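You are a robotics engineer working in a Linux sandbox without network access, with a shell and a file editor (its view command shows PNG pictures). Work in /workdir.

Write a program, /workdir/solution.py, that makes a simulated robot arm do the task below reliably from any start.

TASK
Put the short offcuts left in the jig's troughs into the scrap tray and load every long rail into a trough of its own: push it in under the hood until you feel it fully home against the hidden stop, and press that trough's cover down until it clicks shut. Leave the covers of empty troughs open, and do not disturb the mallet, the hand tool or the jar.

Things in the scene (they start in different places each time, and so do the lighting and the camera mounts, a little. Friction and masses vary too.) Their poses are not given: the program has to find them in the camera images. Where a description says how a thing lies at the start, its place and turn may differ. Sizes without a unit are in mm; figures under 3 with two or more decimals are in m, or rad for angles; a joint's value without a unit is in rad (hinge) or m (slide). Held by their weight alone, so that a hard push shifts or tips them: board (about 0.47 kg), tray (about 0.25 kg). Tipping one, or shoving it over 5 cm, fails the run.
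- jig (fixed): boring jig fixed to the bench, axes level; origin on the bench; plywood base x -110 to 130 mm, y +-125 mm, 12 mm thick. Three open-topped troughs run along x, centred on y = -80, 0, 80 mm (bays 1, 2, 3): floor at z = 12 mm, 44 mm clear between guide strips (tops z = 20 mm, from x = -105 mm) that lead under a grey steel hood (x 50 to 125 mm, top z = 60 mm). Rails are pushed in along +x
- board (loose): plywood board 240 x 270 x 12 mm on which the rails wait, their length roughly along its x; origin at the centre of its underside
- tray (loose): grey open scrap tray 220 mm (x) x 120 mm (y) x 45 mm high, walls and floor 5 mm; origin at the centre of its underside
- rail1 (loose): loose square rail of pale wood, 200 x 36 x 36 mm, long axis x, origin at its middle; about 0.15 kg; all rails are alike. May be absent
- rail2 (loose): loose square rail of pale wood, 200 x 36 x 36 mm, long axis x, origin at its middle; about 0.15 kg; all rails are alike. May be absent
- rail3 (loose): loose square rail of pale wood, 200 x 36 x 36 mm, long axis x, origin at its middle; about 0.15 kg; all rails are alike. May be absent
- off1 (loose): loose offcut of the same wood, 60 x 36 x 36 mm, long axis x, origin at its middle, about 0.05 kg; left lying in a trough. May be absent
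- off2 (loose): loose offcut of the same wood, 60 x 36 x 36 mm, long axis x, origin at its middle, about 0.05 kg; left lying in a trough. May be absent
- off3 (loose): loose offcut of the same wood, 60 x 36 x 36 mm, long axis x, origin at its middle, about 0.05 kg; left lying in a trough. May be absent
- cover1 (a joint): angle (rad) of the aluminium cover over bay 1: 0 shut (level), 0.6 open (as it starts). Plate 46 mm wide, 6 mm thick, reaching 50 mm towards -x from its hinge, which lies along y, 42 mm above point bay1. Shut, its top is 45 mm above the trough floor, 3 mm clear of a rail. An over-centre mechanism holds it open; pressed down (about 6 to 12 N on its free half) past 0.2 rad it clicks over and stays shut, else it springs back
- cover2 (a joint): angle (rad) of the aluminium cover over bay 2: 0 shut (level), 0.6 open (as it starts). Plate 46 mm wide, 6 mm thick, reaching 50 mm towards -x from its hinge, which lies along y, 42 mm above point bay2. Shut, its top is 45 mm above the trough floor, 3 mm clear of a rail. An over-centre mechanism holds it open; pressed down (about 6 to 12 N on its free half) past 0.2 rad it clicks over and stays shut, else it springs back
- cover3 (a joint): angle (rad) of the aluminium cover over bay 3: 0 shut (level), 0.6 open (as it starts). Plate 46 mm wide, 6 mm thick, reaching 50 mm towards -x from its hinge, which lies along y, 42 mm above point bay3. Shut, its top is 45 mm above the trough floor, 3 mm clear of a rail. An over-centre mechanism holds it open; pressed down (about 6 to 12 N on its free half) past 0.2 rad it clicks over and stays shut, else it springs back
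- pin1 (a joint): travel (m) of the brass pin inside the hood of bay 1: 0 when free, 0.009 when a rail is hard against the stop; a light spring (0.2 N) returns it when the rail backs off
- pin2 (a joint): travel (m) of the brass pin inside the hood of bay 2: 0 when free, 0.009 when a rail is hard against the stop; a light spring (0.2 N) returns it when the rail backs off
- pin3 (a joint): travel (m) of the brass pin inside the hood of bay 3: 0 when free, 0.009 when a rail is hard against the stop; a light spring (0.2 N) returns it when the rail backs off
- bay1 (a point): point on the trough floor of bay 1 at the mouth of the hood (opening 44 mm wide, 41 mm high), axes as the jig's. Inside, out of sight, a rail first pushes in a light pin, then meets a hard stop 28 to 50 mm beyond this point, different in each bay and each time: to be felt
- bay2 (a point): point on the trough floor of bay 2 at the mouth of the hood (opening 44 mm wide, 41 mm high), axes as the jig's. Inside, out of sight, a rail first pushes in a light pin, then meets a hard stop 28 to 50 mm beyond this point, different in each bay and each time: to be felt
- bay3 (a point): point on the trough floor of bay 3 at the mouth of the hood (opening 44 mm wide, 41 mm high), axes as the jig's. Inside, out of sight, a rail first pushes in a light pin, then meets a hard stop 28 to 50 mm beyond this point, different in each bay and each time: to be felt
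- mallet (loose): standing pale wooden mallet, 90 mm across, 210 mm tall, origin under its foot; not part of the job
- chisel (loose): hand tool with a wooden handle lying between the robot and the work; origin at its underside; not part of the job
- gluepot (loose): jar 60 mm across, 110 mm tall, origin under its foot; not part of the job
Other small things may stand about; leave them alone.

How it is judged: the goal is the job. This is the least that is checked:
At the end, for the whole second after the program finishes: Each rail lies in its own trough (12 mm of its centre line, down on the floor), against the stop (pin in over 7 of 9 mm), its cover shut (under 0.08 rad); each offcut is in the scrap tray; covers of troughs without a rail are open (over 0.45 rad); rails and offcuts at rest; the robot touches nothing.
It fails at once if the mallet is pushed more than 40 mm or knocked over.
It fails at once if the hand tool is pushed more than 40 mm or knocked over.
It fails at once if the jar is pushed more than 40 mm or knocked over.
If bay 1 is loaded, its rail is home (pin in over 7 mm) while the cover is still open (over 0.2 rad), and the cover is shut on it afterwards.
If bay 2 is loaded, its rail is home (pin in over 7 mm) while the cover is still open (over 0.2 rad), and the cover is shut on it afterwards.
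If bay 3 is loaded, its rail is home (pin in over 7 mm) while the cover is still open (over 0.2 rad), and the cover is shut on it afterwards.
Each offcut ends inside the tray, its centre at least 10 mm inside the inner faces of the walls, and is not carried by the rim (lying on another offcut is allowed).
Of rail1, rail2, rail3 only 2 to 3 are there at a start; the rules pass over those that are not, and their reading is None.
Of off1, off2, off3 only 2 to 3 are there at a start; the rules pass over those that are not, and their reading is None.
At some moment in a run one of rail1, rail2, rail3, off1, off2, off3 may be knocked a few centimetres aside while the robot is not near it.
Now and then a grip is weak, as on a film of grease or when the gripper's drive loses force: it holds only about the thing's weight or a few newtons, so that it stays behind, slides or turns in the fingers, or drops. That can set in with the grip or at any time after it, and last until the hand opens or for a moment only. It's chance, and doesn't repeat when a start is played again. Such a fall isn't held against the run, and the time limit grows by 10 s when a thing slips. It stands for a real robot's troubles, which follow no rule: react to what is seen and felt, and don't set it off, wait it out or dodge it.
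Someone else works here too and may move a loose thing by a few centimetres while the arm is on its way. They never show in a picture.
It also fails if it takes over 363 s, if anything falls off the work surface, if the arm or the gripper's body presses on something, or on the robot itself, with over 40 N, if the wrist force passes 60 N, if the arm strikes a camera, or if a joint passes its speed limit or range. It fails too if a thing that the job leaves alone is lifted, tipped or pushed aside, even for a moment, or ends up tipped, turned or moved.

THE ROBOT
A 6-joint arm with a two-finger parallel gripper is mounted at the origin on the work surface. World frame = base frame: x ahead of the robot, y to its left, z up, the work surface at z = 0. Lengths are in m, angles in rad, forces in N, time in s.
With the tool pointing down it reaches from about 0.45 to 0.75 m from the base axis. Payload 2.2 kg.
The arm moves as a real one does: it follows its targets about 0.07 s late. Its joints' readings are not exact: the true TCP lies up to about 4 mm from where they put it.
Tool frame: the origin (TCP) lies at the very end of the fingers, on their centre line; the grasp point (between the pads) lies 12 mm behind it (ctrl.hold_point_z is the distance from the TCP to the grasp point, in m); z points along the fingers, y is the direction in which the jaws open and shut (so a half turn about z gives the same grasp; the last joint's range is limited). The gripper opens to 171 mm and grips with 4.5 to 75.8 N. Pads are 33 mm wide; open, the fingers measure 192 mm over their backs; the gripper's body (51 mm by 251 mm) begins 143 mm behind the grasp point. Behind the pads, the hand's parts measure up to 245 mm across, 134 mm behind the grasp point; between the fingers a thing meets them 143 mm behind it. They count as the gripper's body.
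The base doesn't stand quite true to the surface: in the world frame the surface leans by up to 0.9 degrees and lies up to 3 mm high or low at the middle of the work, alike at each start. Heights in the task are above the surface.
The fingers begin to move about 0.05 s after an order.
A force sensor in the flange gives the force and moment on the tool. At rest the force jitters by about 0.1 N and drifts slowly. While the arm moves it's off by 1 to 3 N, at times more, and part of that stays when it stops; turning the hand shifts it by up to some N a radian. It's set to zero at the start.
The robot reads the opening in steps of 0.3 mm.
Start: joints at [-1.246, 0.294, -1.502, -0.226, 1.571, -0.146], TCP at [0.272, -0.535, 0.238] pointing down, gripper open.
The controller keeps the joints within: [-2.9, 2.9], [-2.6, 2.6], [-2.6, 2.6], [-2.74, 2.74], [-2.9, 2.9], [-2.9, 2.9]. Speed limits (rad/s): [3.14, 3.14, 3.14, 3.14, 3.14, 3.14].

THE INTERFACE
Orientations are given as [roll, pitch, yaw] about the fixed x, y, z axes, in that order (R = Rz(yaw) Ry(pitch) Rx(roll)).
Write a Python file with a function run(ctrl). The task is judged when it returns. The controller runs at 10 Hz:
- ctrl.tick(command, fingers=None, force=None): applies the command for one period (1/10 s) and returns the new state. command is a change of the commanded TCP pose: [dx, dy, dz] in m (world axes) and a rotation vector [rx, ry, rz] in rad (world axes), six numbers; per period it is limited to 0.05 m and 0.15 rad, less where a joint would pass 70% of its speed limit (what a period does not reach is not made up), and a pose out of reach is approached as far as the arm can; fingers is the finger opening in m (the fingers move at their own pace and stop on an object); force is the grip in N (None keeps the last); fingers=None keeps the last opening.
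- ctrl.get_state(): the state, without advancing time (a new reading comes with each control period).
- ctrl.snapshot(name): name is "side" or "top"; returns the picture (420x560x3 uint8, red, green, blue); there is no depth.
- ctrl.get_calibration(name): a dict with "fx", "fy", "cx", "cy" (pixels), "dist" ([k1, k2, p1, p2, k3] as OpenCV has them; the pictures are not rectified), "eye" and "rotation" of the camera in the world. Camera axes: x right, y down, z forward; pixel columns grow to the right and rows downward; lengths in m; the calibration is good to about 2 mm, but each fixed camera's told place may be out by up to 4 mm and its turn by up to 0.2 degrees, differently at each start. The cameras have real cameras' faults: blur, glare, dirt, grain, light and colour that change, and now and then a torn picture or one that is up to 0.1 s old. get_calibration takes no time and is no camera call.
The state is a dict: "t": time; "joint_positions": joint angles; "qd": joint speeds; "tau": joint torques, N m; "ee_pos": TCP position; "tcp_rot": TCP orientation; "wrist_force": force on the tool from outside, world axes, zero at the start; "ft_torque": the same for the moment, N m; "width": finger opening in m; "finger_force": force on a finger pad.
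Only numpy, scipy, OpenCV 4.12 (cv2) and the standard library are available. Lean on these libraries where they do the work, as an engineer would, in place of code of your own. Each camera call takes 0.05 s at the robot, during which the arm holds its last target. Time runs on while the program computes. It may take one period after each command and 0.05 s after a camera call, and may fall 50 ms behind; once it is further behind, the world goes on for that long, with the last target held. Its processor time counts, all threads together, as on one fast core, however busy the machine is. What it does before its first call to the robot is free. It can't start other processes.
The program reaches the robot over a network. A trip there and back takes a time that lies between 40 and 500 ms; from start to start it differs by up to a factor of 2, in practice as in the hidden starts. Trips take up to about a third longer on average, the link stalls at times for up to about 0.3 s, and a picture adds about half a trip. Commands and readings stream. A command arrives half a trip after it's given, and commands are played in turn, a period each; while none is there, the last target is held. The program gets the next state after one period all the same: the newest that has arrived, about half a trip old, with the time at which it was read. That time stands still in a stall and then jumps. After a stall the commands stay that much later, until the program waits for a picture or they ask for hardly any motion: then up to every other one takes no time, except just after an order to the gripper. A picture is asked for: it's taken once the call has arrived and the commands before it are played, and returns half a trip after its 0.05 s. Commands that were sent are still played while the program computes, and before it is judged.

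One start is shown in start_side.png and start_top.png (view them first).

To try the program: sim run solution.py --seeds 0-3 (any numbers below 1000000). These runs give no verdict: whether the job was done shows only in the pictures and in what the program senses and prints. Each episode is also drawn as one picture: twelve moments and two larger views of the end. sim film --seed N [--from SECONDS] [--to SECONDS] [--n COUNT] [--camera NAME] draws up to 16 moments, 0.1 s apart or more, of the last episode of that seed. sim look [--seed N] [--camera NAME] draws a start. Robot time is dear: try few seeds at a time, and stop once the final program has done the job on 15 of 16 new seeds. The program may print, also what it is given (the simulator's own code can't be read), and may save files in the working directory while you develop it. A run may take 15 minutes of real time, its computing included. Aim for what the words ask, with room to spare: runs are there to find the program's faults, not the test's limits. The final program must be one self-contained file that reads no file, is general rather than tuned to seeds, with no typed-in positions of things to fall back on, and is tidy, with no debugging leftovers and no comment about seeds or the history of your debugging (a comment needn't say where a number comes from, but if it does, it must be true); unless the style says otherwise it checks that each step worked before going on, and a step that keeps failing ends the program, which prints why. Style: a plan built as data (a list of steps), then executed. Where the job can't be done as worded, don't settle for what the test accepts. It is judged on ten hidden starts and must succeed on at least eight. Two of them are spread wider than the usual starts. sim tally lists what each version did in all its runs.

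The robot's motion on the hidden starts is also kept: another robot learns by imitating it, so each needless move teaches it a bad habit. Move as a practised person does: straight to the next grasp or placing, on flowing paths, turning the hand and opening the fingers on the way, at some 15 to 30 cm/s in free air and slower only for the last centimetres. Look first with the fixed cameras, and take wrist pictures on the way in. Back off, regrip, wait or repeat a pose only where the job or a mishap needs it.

View /workdir/start_side.png

View /workdir/start_top.png

```bash
cd /workdir; ls -la; sim --help; sim run --help; sim look --help; sim film --help; nproc; python3 -c "import numpy,scipy,cv2,sys;print(numpy.__version__,scipy.__version__,cv2.__version__,sys.version)"; python3 -c "import matplotlib"
```

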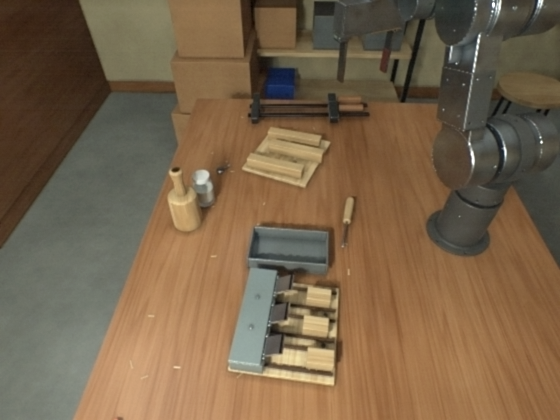

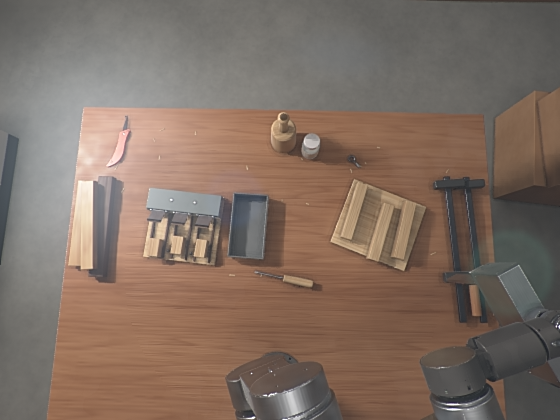

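```text
total 508
drwxr-xr-x  3 agent agent   4096 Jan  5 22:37 .
drwxr-xr-x 23 root  root    4096 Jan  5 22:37 ..
drwxr-xr-x  2 agent agent   4096 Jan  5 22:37 pics
-rw-r--r--  1 agent agent 271214 Jan  1  1970 start_side.png
-rw-r--r--  1 agent agent 230431 Jan  1  1970 start_top.png
usage: sim [-h] {run,look,film,tally} ...

positional arguments:
  {run,look,film,tally}

options:
  -h, --help            show this help message and exit
usage: sim run [-h] [--seeds SEEDS] [--film] program

positional arguments:
  program

options:
  -h, --help     show this help message and exit
  --seeds SEEDS
  --film
usage: sim look [-h] [--seed SEED] [--camera CAMERA]

options:
  -h, --help       show this help message and exit
  --seed SEED
  --camera CAMERA
usage: sim film [-h] [--seed SEED] [--from START] [--to STOP] [--n N]
                [--camera CAMERA]

options:
  -h, --help       show this help message and exit
  --seed SEED
  --from START
  --to STOP
  --n N
  --camera CAMERA
4
2.3.5 1.16.1 4.12.0 3.13.15 (main, Aug  5 2026, 12:25:43) [GCC 15.3.0]
Traceback (most recent call last):
  File "<string>", line 1, in <module>
    import matplotlib
ModuleNotFoundError: No module named 'matplotlib'
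```

```bash
cd /workdir; mkdir -p data; cat > grab.py <<'E'
import numpy as np, cv2, pickle, time, os
def run(ctrl):
    s=ctrl.get_state(); print(s); print([a for a in dir(ctrl) if not a.startswith('_')], ctrl.hold_point_z)
    d={}
    for n in ('top','side'):
        c=ctrl.get_calibration(n); print(n,c)
        d[n]=(c,[ctrl.snapshot(n) for _ in range(4)])
        print(ctrl.get_state()['t'])
    pickle.dump(d,open('data/g_%d.pkl'%time.time_ns(),'wb'))
E
time sim run grab.py --seeds 0-3; ls -la data pics; time sim look --seed 5; sim tally
```

```text
seed 0: ran (3.66 s)
  peaks (forces smoothed over 0.04 s; joint_speed as a share of its limit): {'wrist_N': 0.1, 'joint_speed': 0.0}
  printed:
    {'t': 0.0, 'joint_positions': array([-1.24632854,  0.29433473, -1.5124224 , -0.22029779,  1.57093294,
           -0.14631805]), 'qd': array([-1.49048064e-03, -8.62361374e-04, -2.15721284e-03, -1.49870435e-03,
           -3.25458215e-03, -3.36736193e-05]), 'tau': array([-2.34829875e-01, -4.64018630e+01,  2.78597046e+01, -6.27997701e+00,
           -4.62017064e-02,  6.15355930e-03]), 'ee_pos': array([ 0.27036747, -0.52937307,  0.23219702]), 'tcp_rot': array([-3.1391737 ,  0.01547571, -1.09999284]), 'wrist_force': array([0., 0., 0.]), 'ft_torque': array([-5.20219994e-05, -7.31966152e-04,  4.42773938e-04]), 'finger_force': 0.0, 'width': 0.171348}
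    ['PlanningError', 'get_calibration', 'get_state', 'hold_point_z', 'snapshot', 'tick'] 0.0115
    top {'fx': 341.8625, 'fy': 341.38124999999997, 'cx': 283.56, 'cy': 212.11625, 'dist': array([-0.05513,  0.06234, -0.00062,  0.00087, -0.02063]), 'eye': array([ 0.35158518, -0.0188931 ,  1.18367222]), 'rotation': array([-2.96459141e+00, -1.63939530e-03, -1.57669136e+00])}
    1.0833
    side {'fx': 384.8016666666667, 'fy': 384.8016666666667, 'cx': 279.5, 'cy': 209.5, 'dist': array([-0.05,  0.06,  0.  ,  0.  ,  0.  ]), 'eye': array([0.49597283, 0.79198237, 0.86044259]), 'rotation': array([-2.34752567, -0.0077038 , -3.06182652])}
    2.2833
seed 1: ran (3.79 s)
  peaks (forces smoothed over 0.04 s; joint_speed as a share of its limit): {'wrist_N': 0.1, 'joint_speed': 0.0}
  printed:
    {'t': 0.0, 'joint_positions': array([-1.24631986,  0.29434268, -1.5124345 , -0.22030643,  1.5709354 ,
           -0.1462951 ]), 'qd': array([-0.00319249,  0.00033743, -0.0017942 , -0.00057679,  0.00148157,
            0.00211387]), 'tau': array([-2.31515939e-01, -4.64219023e+01,  2.78672682e+01, -6.27770753e+00,
           -2.93146290e-02,  1.42717948e-02]), 'ee_pos': array([ 0.27037197, -0.52936799,  0.23218822]), 'tcp_rot': array([-3.13916997,  0.0154867 , -1.10000709]), 'wrist_force': array([0., 0., 0.]), 'ft_torque': array([0.0084839 , 0.00565561, 0.00319683]), 'finger_force': 0.0, 'width': 0.171348}
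    ['PlanningError', 'get_calibration', 'get_state', 'hold_point_z', 'snapshot', 'tick'] 0.0115
    top {'fx': 341.8625, 'fy': 341.38124999999997, 'cx': 283.56, 'cy': 212.11625, 'dist': array([-0.05513,  0.06234, -0.00062,  0.00087, -0.02063]), 'eye': array([ 0.33641275, -0.00908118,  1.20622855]), 'rotation': array([-2.95628119,  0.00340671, -1.59072111])}
    1.1917
    side {'fx': 384.8016666666667, 'fy': 384.8016666666667, 'cx': 279.5, 'cy': 209.5, 'dist': array([-0.05,  0.06,  0.  ,  0.  ,  0.  ]), 'eye': array([0.49539594, 0.80651562, 0.87462093]), 'rotation': array([-2.35560538,  0.02228136, -3.09551441])}
    2.4167
seed 2: ran (3.6 s)
  peaks (forces smoothed over 0.04 s; joint_speed as a share of its limit): {'wrist_N': 0.1, 'joint_speed': 0.0}
  printed:
    {'t': 0.0, 'joint_positions': array([-1.24630818,  0.29434298, -1.51242892, -0.2202986 ,  1.57092596,
           -0.14628814]), 'qd': array([-0.00349941, -0.00119924,  0.00187268,  0.00041366,  0.00028898,
           -0.00184344]), 'tau': array([-2.34774976e-01, -4.64353730e+01,  2.78591074e+01, -6.28028166e+00,
           -4.48150508e-02, -1.09672830e-02]), 'ee_pos': array([ 0.27037519, -0.52936544,  0.23218911]), 'tcp_rot': array([-3.13917904,  0.01549061, -1.10000237]), 'wrist_force': array([0., 0., 0.]), 'ft_torque': array([-0.00013024,  0.00123253,  0.00092944]), 'finger_force': 0.0, 'width': 0.171348}
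    ['PlanningError', 'get_calibration', 'get_state', 'hold_point_z', 'snapshot', 'tick'] 0.0115
    top {'fx': 341.8625, 'fy': 341.38124999999997, 'cx': 283.56, 'cy': 212.11625, 'dist': array([-0.05513,  0.06234, -0.00062,  0.00087, -0.02063]), 'eye': array([0.34606963, 0.00882981, 1.20936779]), 'rotation': array([-2.96204289, -0.02786035, -1.55622955])}
    1.1167
    side {'fx': 384.8016666666667, 'fy': 384.8016666666667, 'cx': 279.5, 'cy': 209.5, 'dist': array([-0.05,  0.06,  0.  ,  0.  ,  0.  ]), 'eye': array([0.49098364, 0.80920941, 0.8959976 ]), 'rotation': array([-2.35558864,  0.00338127, -3.05308104])}
    2.225
seed 3: ran (3.15 s)
  peaks (forces smoothed over 0.04 s; joint_speed as a share of its limit): {'wrist_N': 0.1, 'joint_speed': 0.0}
  printed:
    {'t': 0.0, 'joint_positions': array([-1.2463166 ,  0.29434141, -1.51243758, -0.22029959,  1.57094707,
           -0.14629967]), 'qd': array([-0.00390474,  0.0011333 ,  0.00057689,  0.0009036 , -0.00168857,
           -0.00126545]), 'tau': array([-2.47565418e-01, -4.64580051e+01,  2.78556646e+01, -6.26313687e+00,
           -3.76036857e-02, -2.15072411e-03]), 'ee_pos': array([ 0.27037617, -0.52936282,  0.23218594]), 'tcp_rot': array([-3.13915708,  0.01549356, -1.09999924]), 'wrist_force': array([0., 0., 0.]), 'ft_torque': array([-0.00667891,  0.0010461 ,  0.0050915 ]), 'finger_force': 0.0, 'width': 0.171348}
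    ['PlanningError', 'get_calibration', 'get_state', 'hold_point_z', 'snapshot', 'tick'] 0.0115
    top {'fx': 341.8625, 'fy': 341.38124999999997, 'cx': 283.56, 'cy': 212.11625, 'dist': array([-0.05513,  0.06234, -0.00062,  0.00087, -0.02063]), 'eye': array([ 0.35932357, -0.0080933 ,  1.2107779 ]), 'rotation': array([-2.99097221,  0.00810677, -1.54762252])}
    0.8667
    side {'fx': 384.8016666666667, 'fy': 384.8016666666667, 'cx': 279.5, 'cy': 209.5, 'dist': array([-0.05,  0.06,  0.  ,  0.  ,  0.  ]), 'eye': array([0.47556584, 0.81391956, 0.8600739 ]), 'rotation': array([-2.32030230e+00, -7.68607353e-04, -3.06525700e+00])}
    1.7917
4 run
data:
total 22072
drwxr-xr-x 2 agent agent    4096 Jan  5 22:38 .
drwxr-xr-x 4 agent agent    4096 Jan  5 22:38 ..
-rw-r--r-- 1 agent agent 5645861 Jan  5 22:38 g_1799188739416136034.pkl
-rw-r--r-- 1 agent agent 5645861 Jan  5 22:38 g_1799188739470846813.pkl
-rw-r--r-- 1 agent agent 5645861 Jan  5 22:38 g_1799188739566090701.pkl
-rw-r--r-- 1 agent agent 5645861 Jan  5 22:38 g_1799188739594416972.pkl

pics:
total 8
drwxr-xr-x 2 agent agent 4096 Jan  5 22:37 .
drwxr-xr-x 4 agent agent 4096 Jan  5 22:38 ..
picture: /workdir/pics/look_1.png
version 1, grab.py: 4 runs, on seeds 0-3; peak wrist force 0 N, highest fall 0 mm, largest shift of a thing to be left alone 0 mm
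The program as it stands hasn't run.

real	0m4.639s
user	0m0.017s
sys	0m0.005s

real	0m1.378s
user	0m0.023s
sys	0m0.000s
```

View /workdir/pics/look_1.png

```bash
cd /workdir; ls -la . data pics; python3 -c "
import cv2;print(cv2.imread('pics/look_1.png').shape)"; sim look --seed 5 --camera foo; sim tally
```

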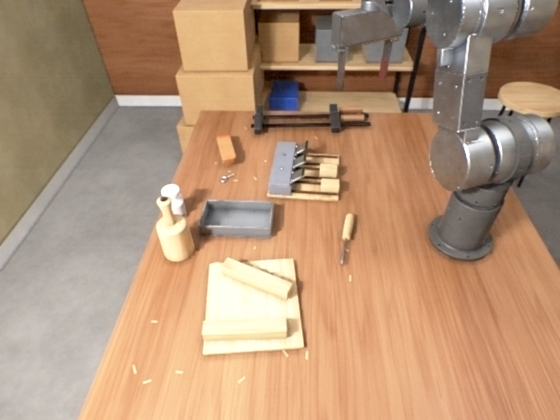

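```text
.:
total 516
drwxr-xr-x  4 agent agent   4096 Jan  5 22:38 .
drwxr-xr-x 23 root  root    4096 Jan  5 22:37 ..
drwxr-xr-x  2 agent agent   4096 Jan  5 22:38 data
-rw-r--r--  1 agent agent    401 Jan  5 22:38 grab.py
drwxr-xr-x  2 agent agent   4096 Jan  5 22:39 pics
-rw-r--r--  1 agent agent 271214 Jan  1  1970 start_side.png
-rw-r--r--  1 agent agent 230431 Jan  1  1970 start_top.png

data:
total 22072
drwxr-xr-x 2 agent agent    4096 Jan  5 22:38 .
drwxr-xr-x 4 agent agent    4096 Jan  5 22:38 ..
-rw-r--r-- 1 agent agent 5645861 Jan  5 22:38 g_1799188739416136034.pkl
-rw-r--r-- 1 agent agent 5645861 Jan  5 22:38 g_1799188739470846813.pkl
-rw-r--r-- 1 agent agent 5645861 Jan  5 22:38 g_1799188739566090701.pkl
-rw-r--r-- 1 agent agent 5645861 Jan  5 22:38 g_1799188739594416972.pkl

pics:
total 284
drwxr-xr-x 2 agent agent   4096 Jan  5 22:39 .
drwxr-xr-x 4 agent agent   4096 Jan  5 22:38 ..
-rw-r--r-- 1 agent agent 278756 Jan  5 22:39 look_1.png
(420, 560, 3)
version 1, grab.py: 4 runs, on seeds 0-3; peak wrist force 0 N, highest fall 0 mm, largest shift of a thing to be left alone 0 mm
The program as it stands hasn't run.
refused: cameras: side, top
```

```bash
cd /workdir; cat > grab.py <<'E'
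import numpy as np, pickle
def run(ctrl):
    d={}
    for n in ('top','side'):
        d[n]=(ctrl.get_calibration(n),[ctrl.snapshot(n) for _ in range(3)])
    k='%.6f'%d['top'][0]['eye'][0]; print('key',k)
    pickle.dump(d,open('data/k_%s.pkl'%k,'wb'))
E
sim run grab.py --seeds 4-19 > g.log; python3 - <<'E'
import re,os,glob,pickle
for s,k in re.findall(r'seed (\d+):.*?key (\S+)',open('g.log').read(),re.S): os.rename(f'data/k_{k}.pkl',f'data/s{s}.pkl')
for f in glob.glob('data/g_*'):
    e=pickle.load(open(f,'rb'))['top'][0]['eye'][0]
    s=[abs(e-v)<1e-6 for v in (0.35158518,0.33641275,0.34606963,0.35932357)].index(True); os.rename(f,f'data/s{s}.pkl')
import cv2,numpy as np
for n in('top','side'):
    ims=[pickle.load(open(f'data/s{s}.pkl','rb'))[n][1][0][...,::-1] for s in range(20)]
    ims=[i[80:340,60:520] if n=='top' else i[80:420,80:460] for i in ims]
    cv2.imwrite(f'm_{n}.png',np.vstack([np.hstack(ims[i:i+4]) for i in range(0,20,4)]))
E
```

View /workdir/m_top.png

View /workdir/m_side.png

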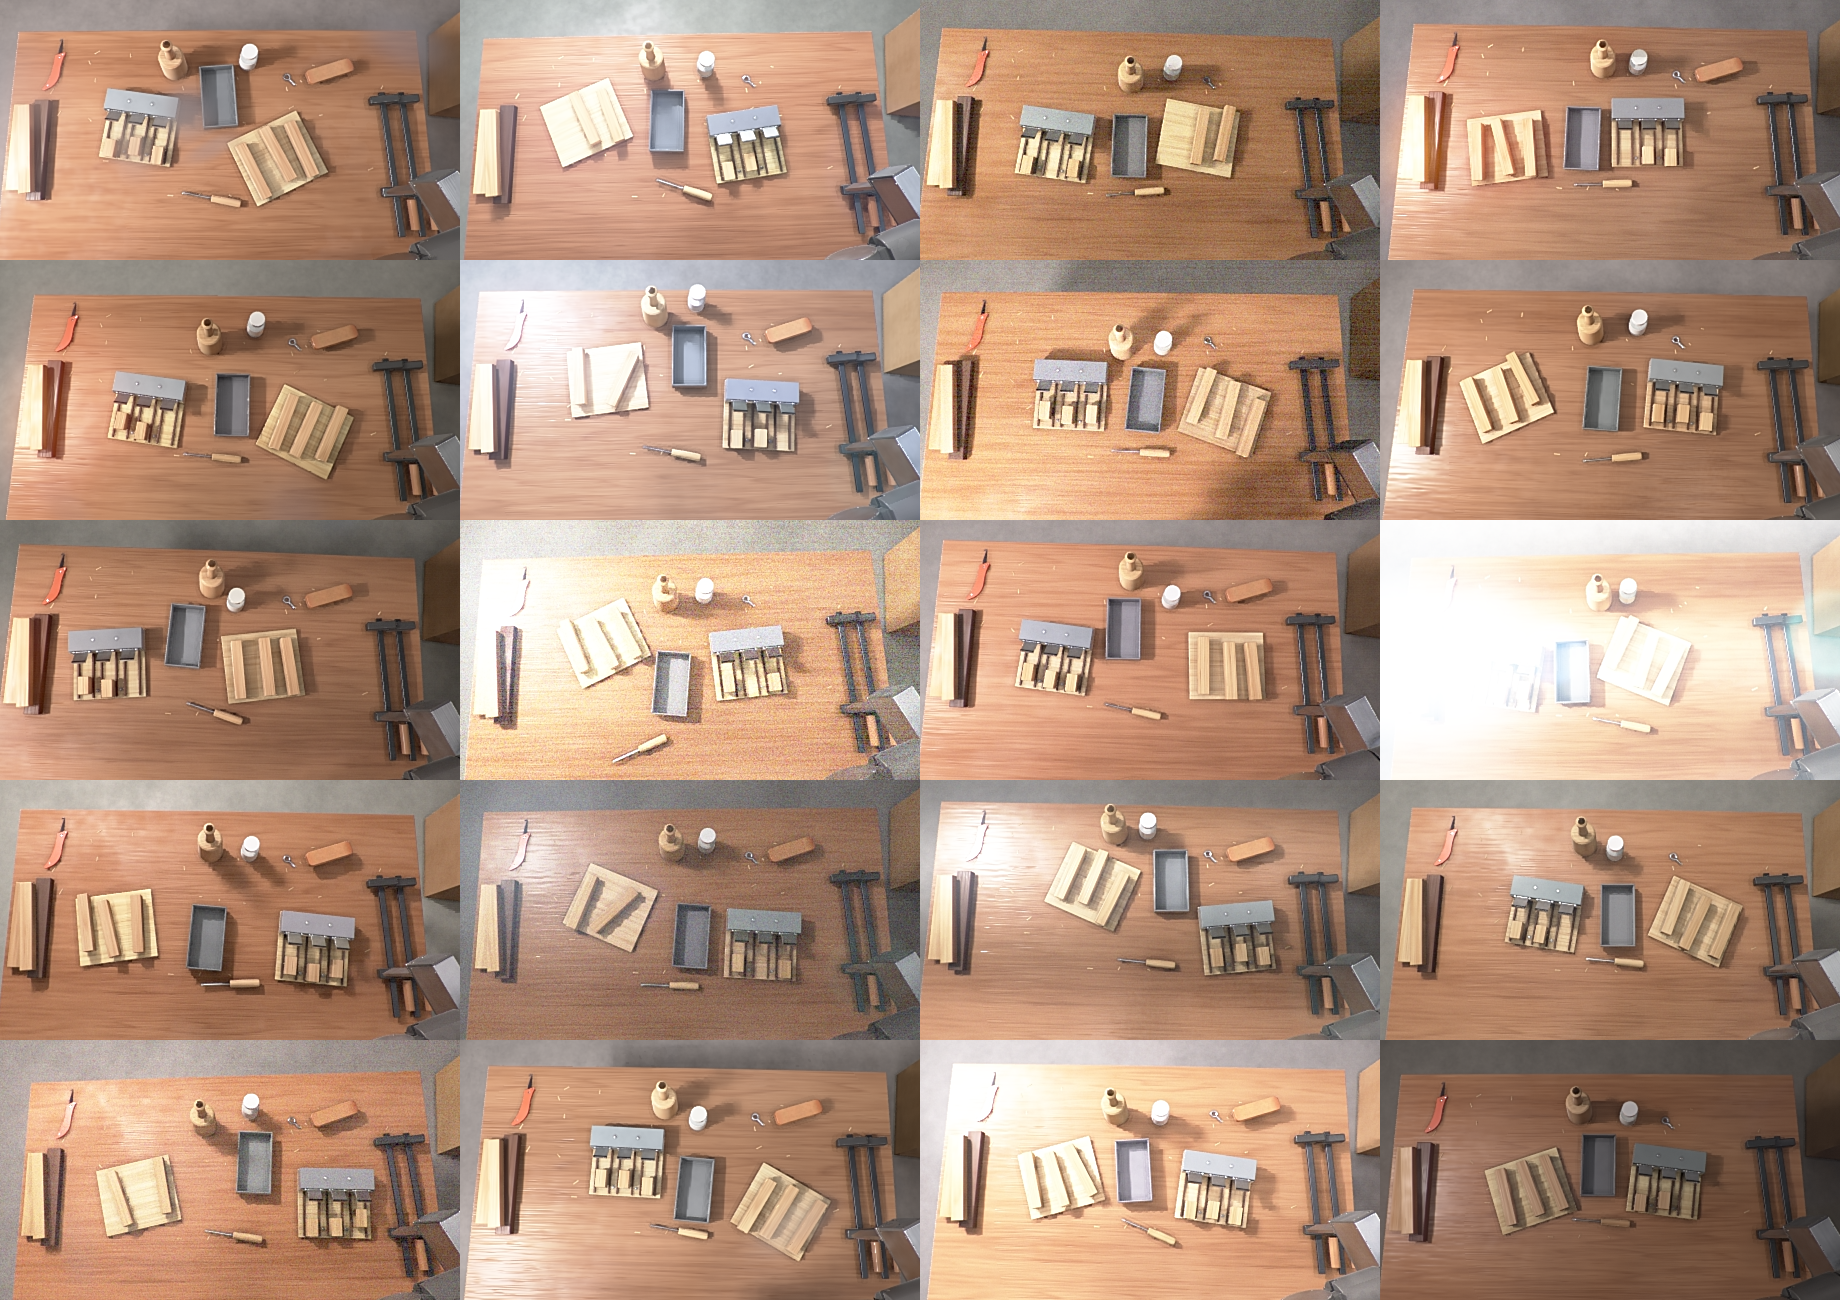

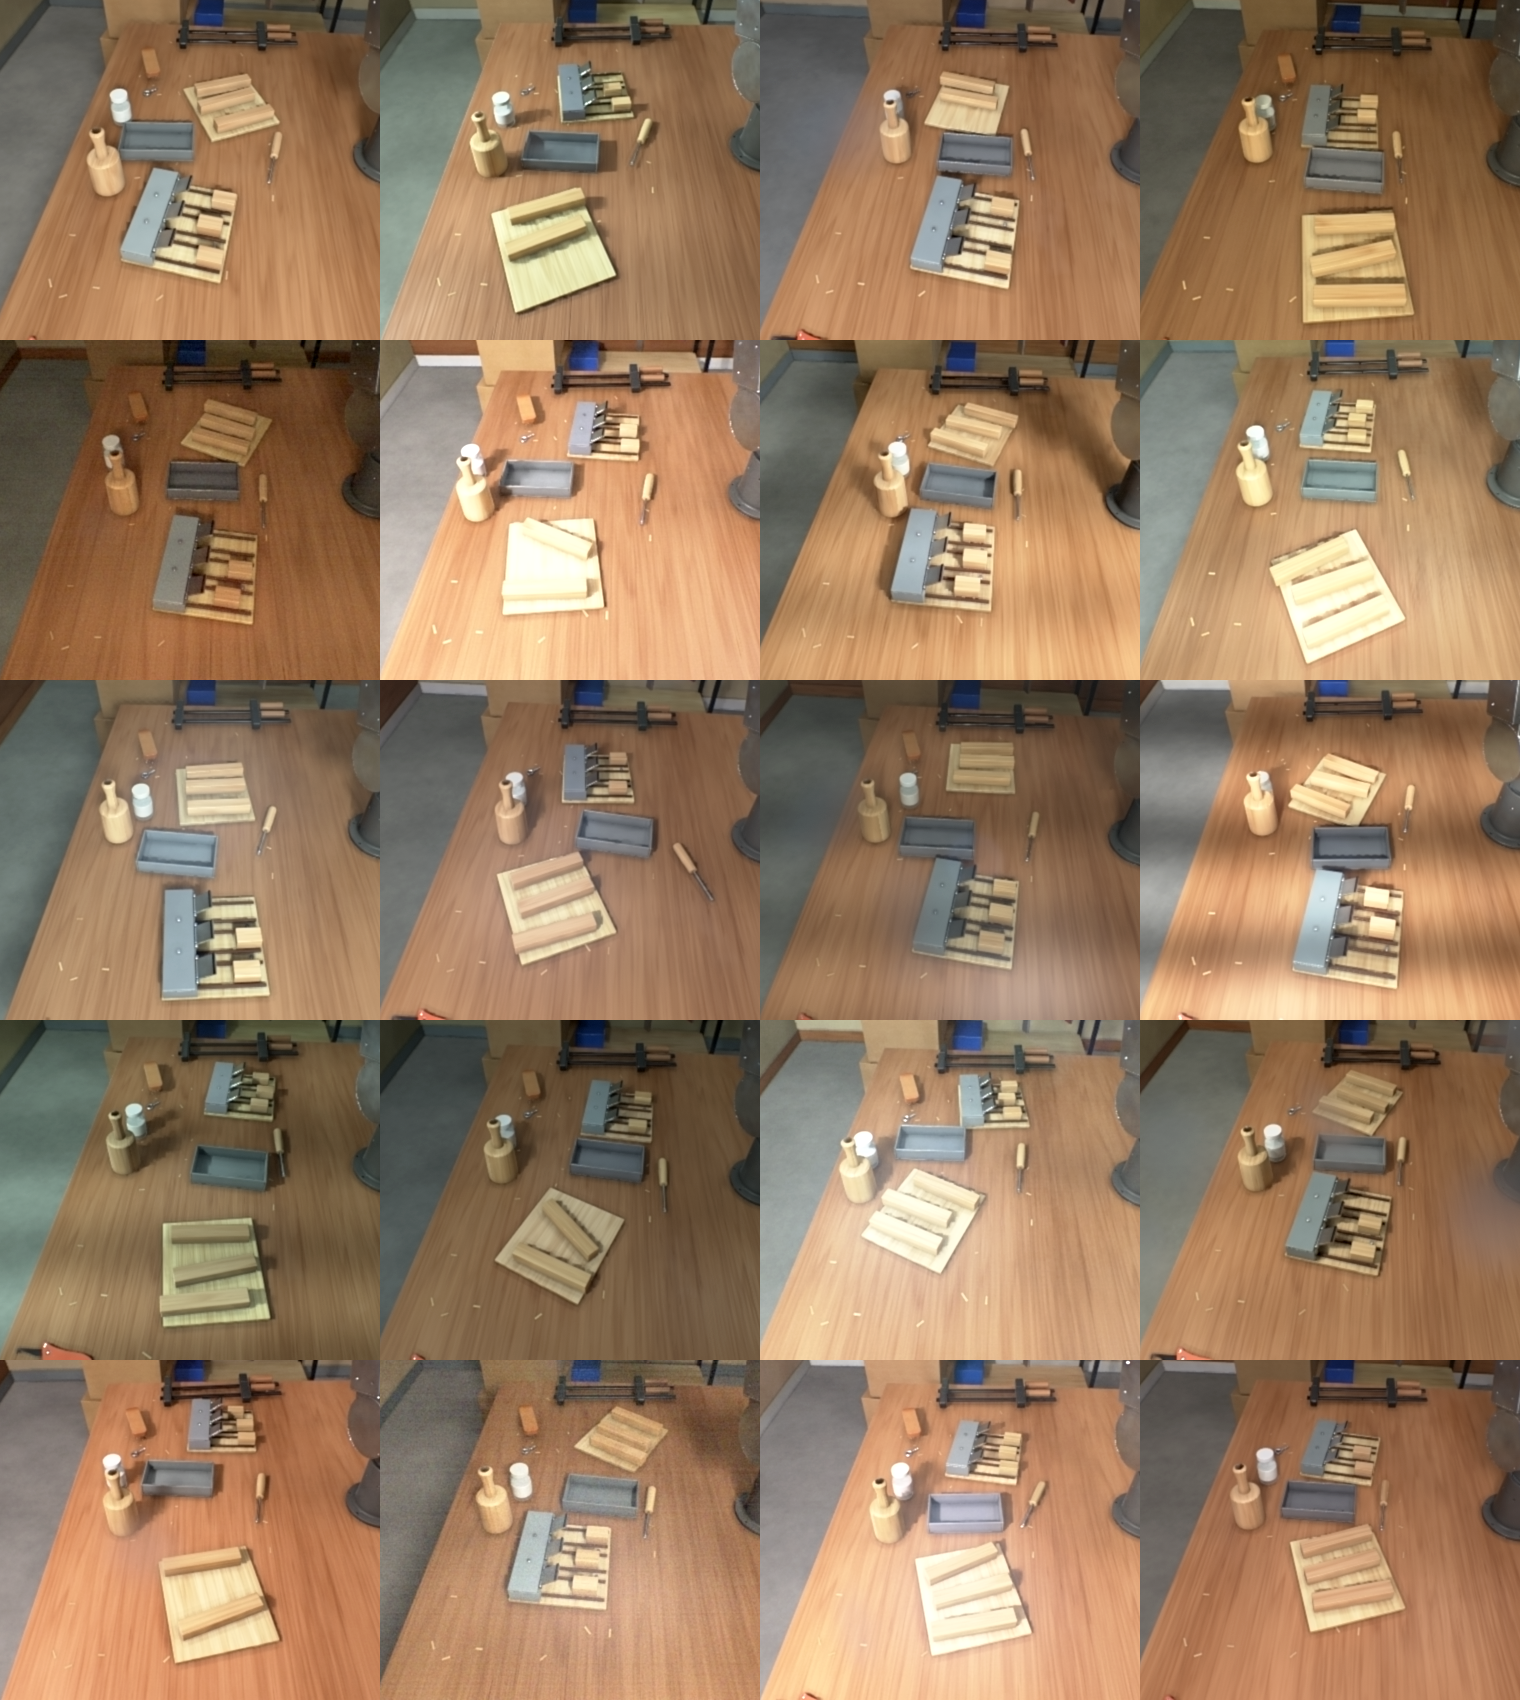

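```bash
cd /workdir; cat > dev.py <<'E'
import numpy as np, cv2, pickle
from scipy.spatial.transform import Rotation as Ro
def load(s): return pickle.load(open(f'data/s{s}.pkl','rb'))
def proj(c,P):
    R=Ro.from_euler('xyz',c['rotation']).as_matrix()
    q=(np.asarray(P,float).reshape(-1,3)-c['eye'])@R
    K=np.array([[c['fx'],0,c['cx']],[0,c['fy'],c['cy']],[0,0,1]])
    return cv2.projectPoints(q,np.zeros(3),np.zeros(3),K,c['dist'])[0].reshape(-1,2)
def mean(d,n): return np.mean(d[n][1],0).astype(np.uint8)[...,::-1]
E
python3 - <<'E'
from dev import *
def crop(s,n,x,y,w=150):
    return cv2.resize(mean(load(s),n)[y-w//2:y+w//2,x-w//2:x+w//2],(750,750),interpolation=cv2.INTER_CUBIC)
cv2.imwrite('z.png',np.vstack([np.hstack([crop(8,'side',295,343),crop(8,'top',168,225,100)]),np.hstack([crop(1,'side',295,172,100),crop(7,'top',363,216,100)])]))
E
```

View /workdir/z.png

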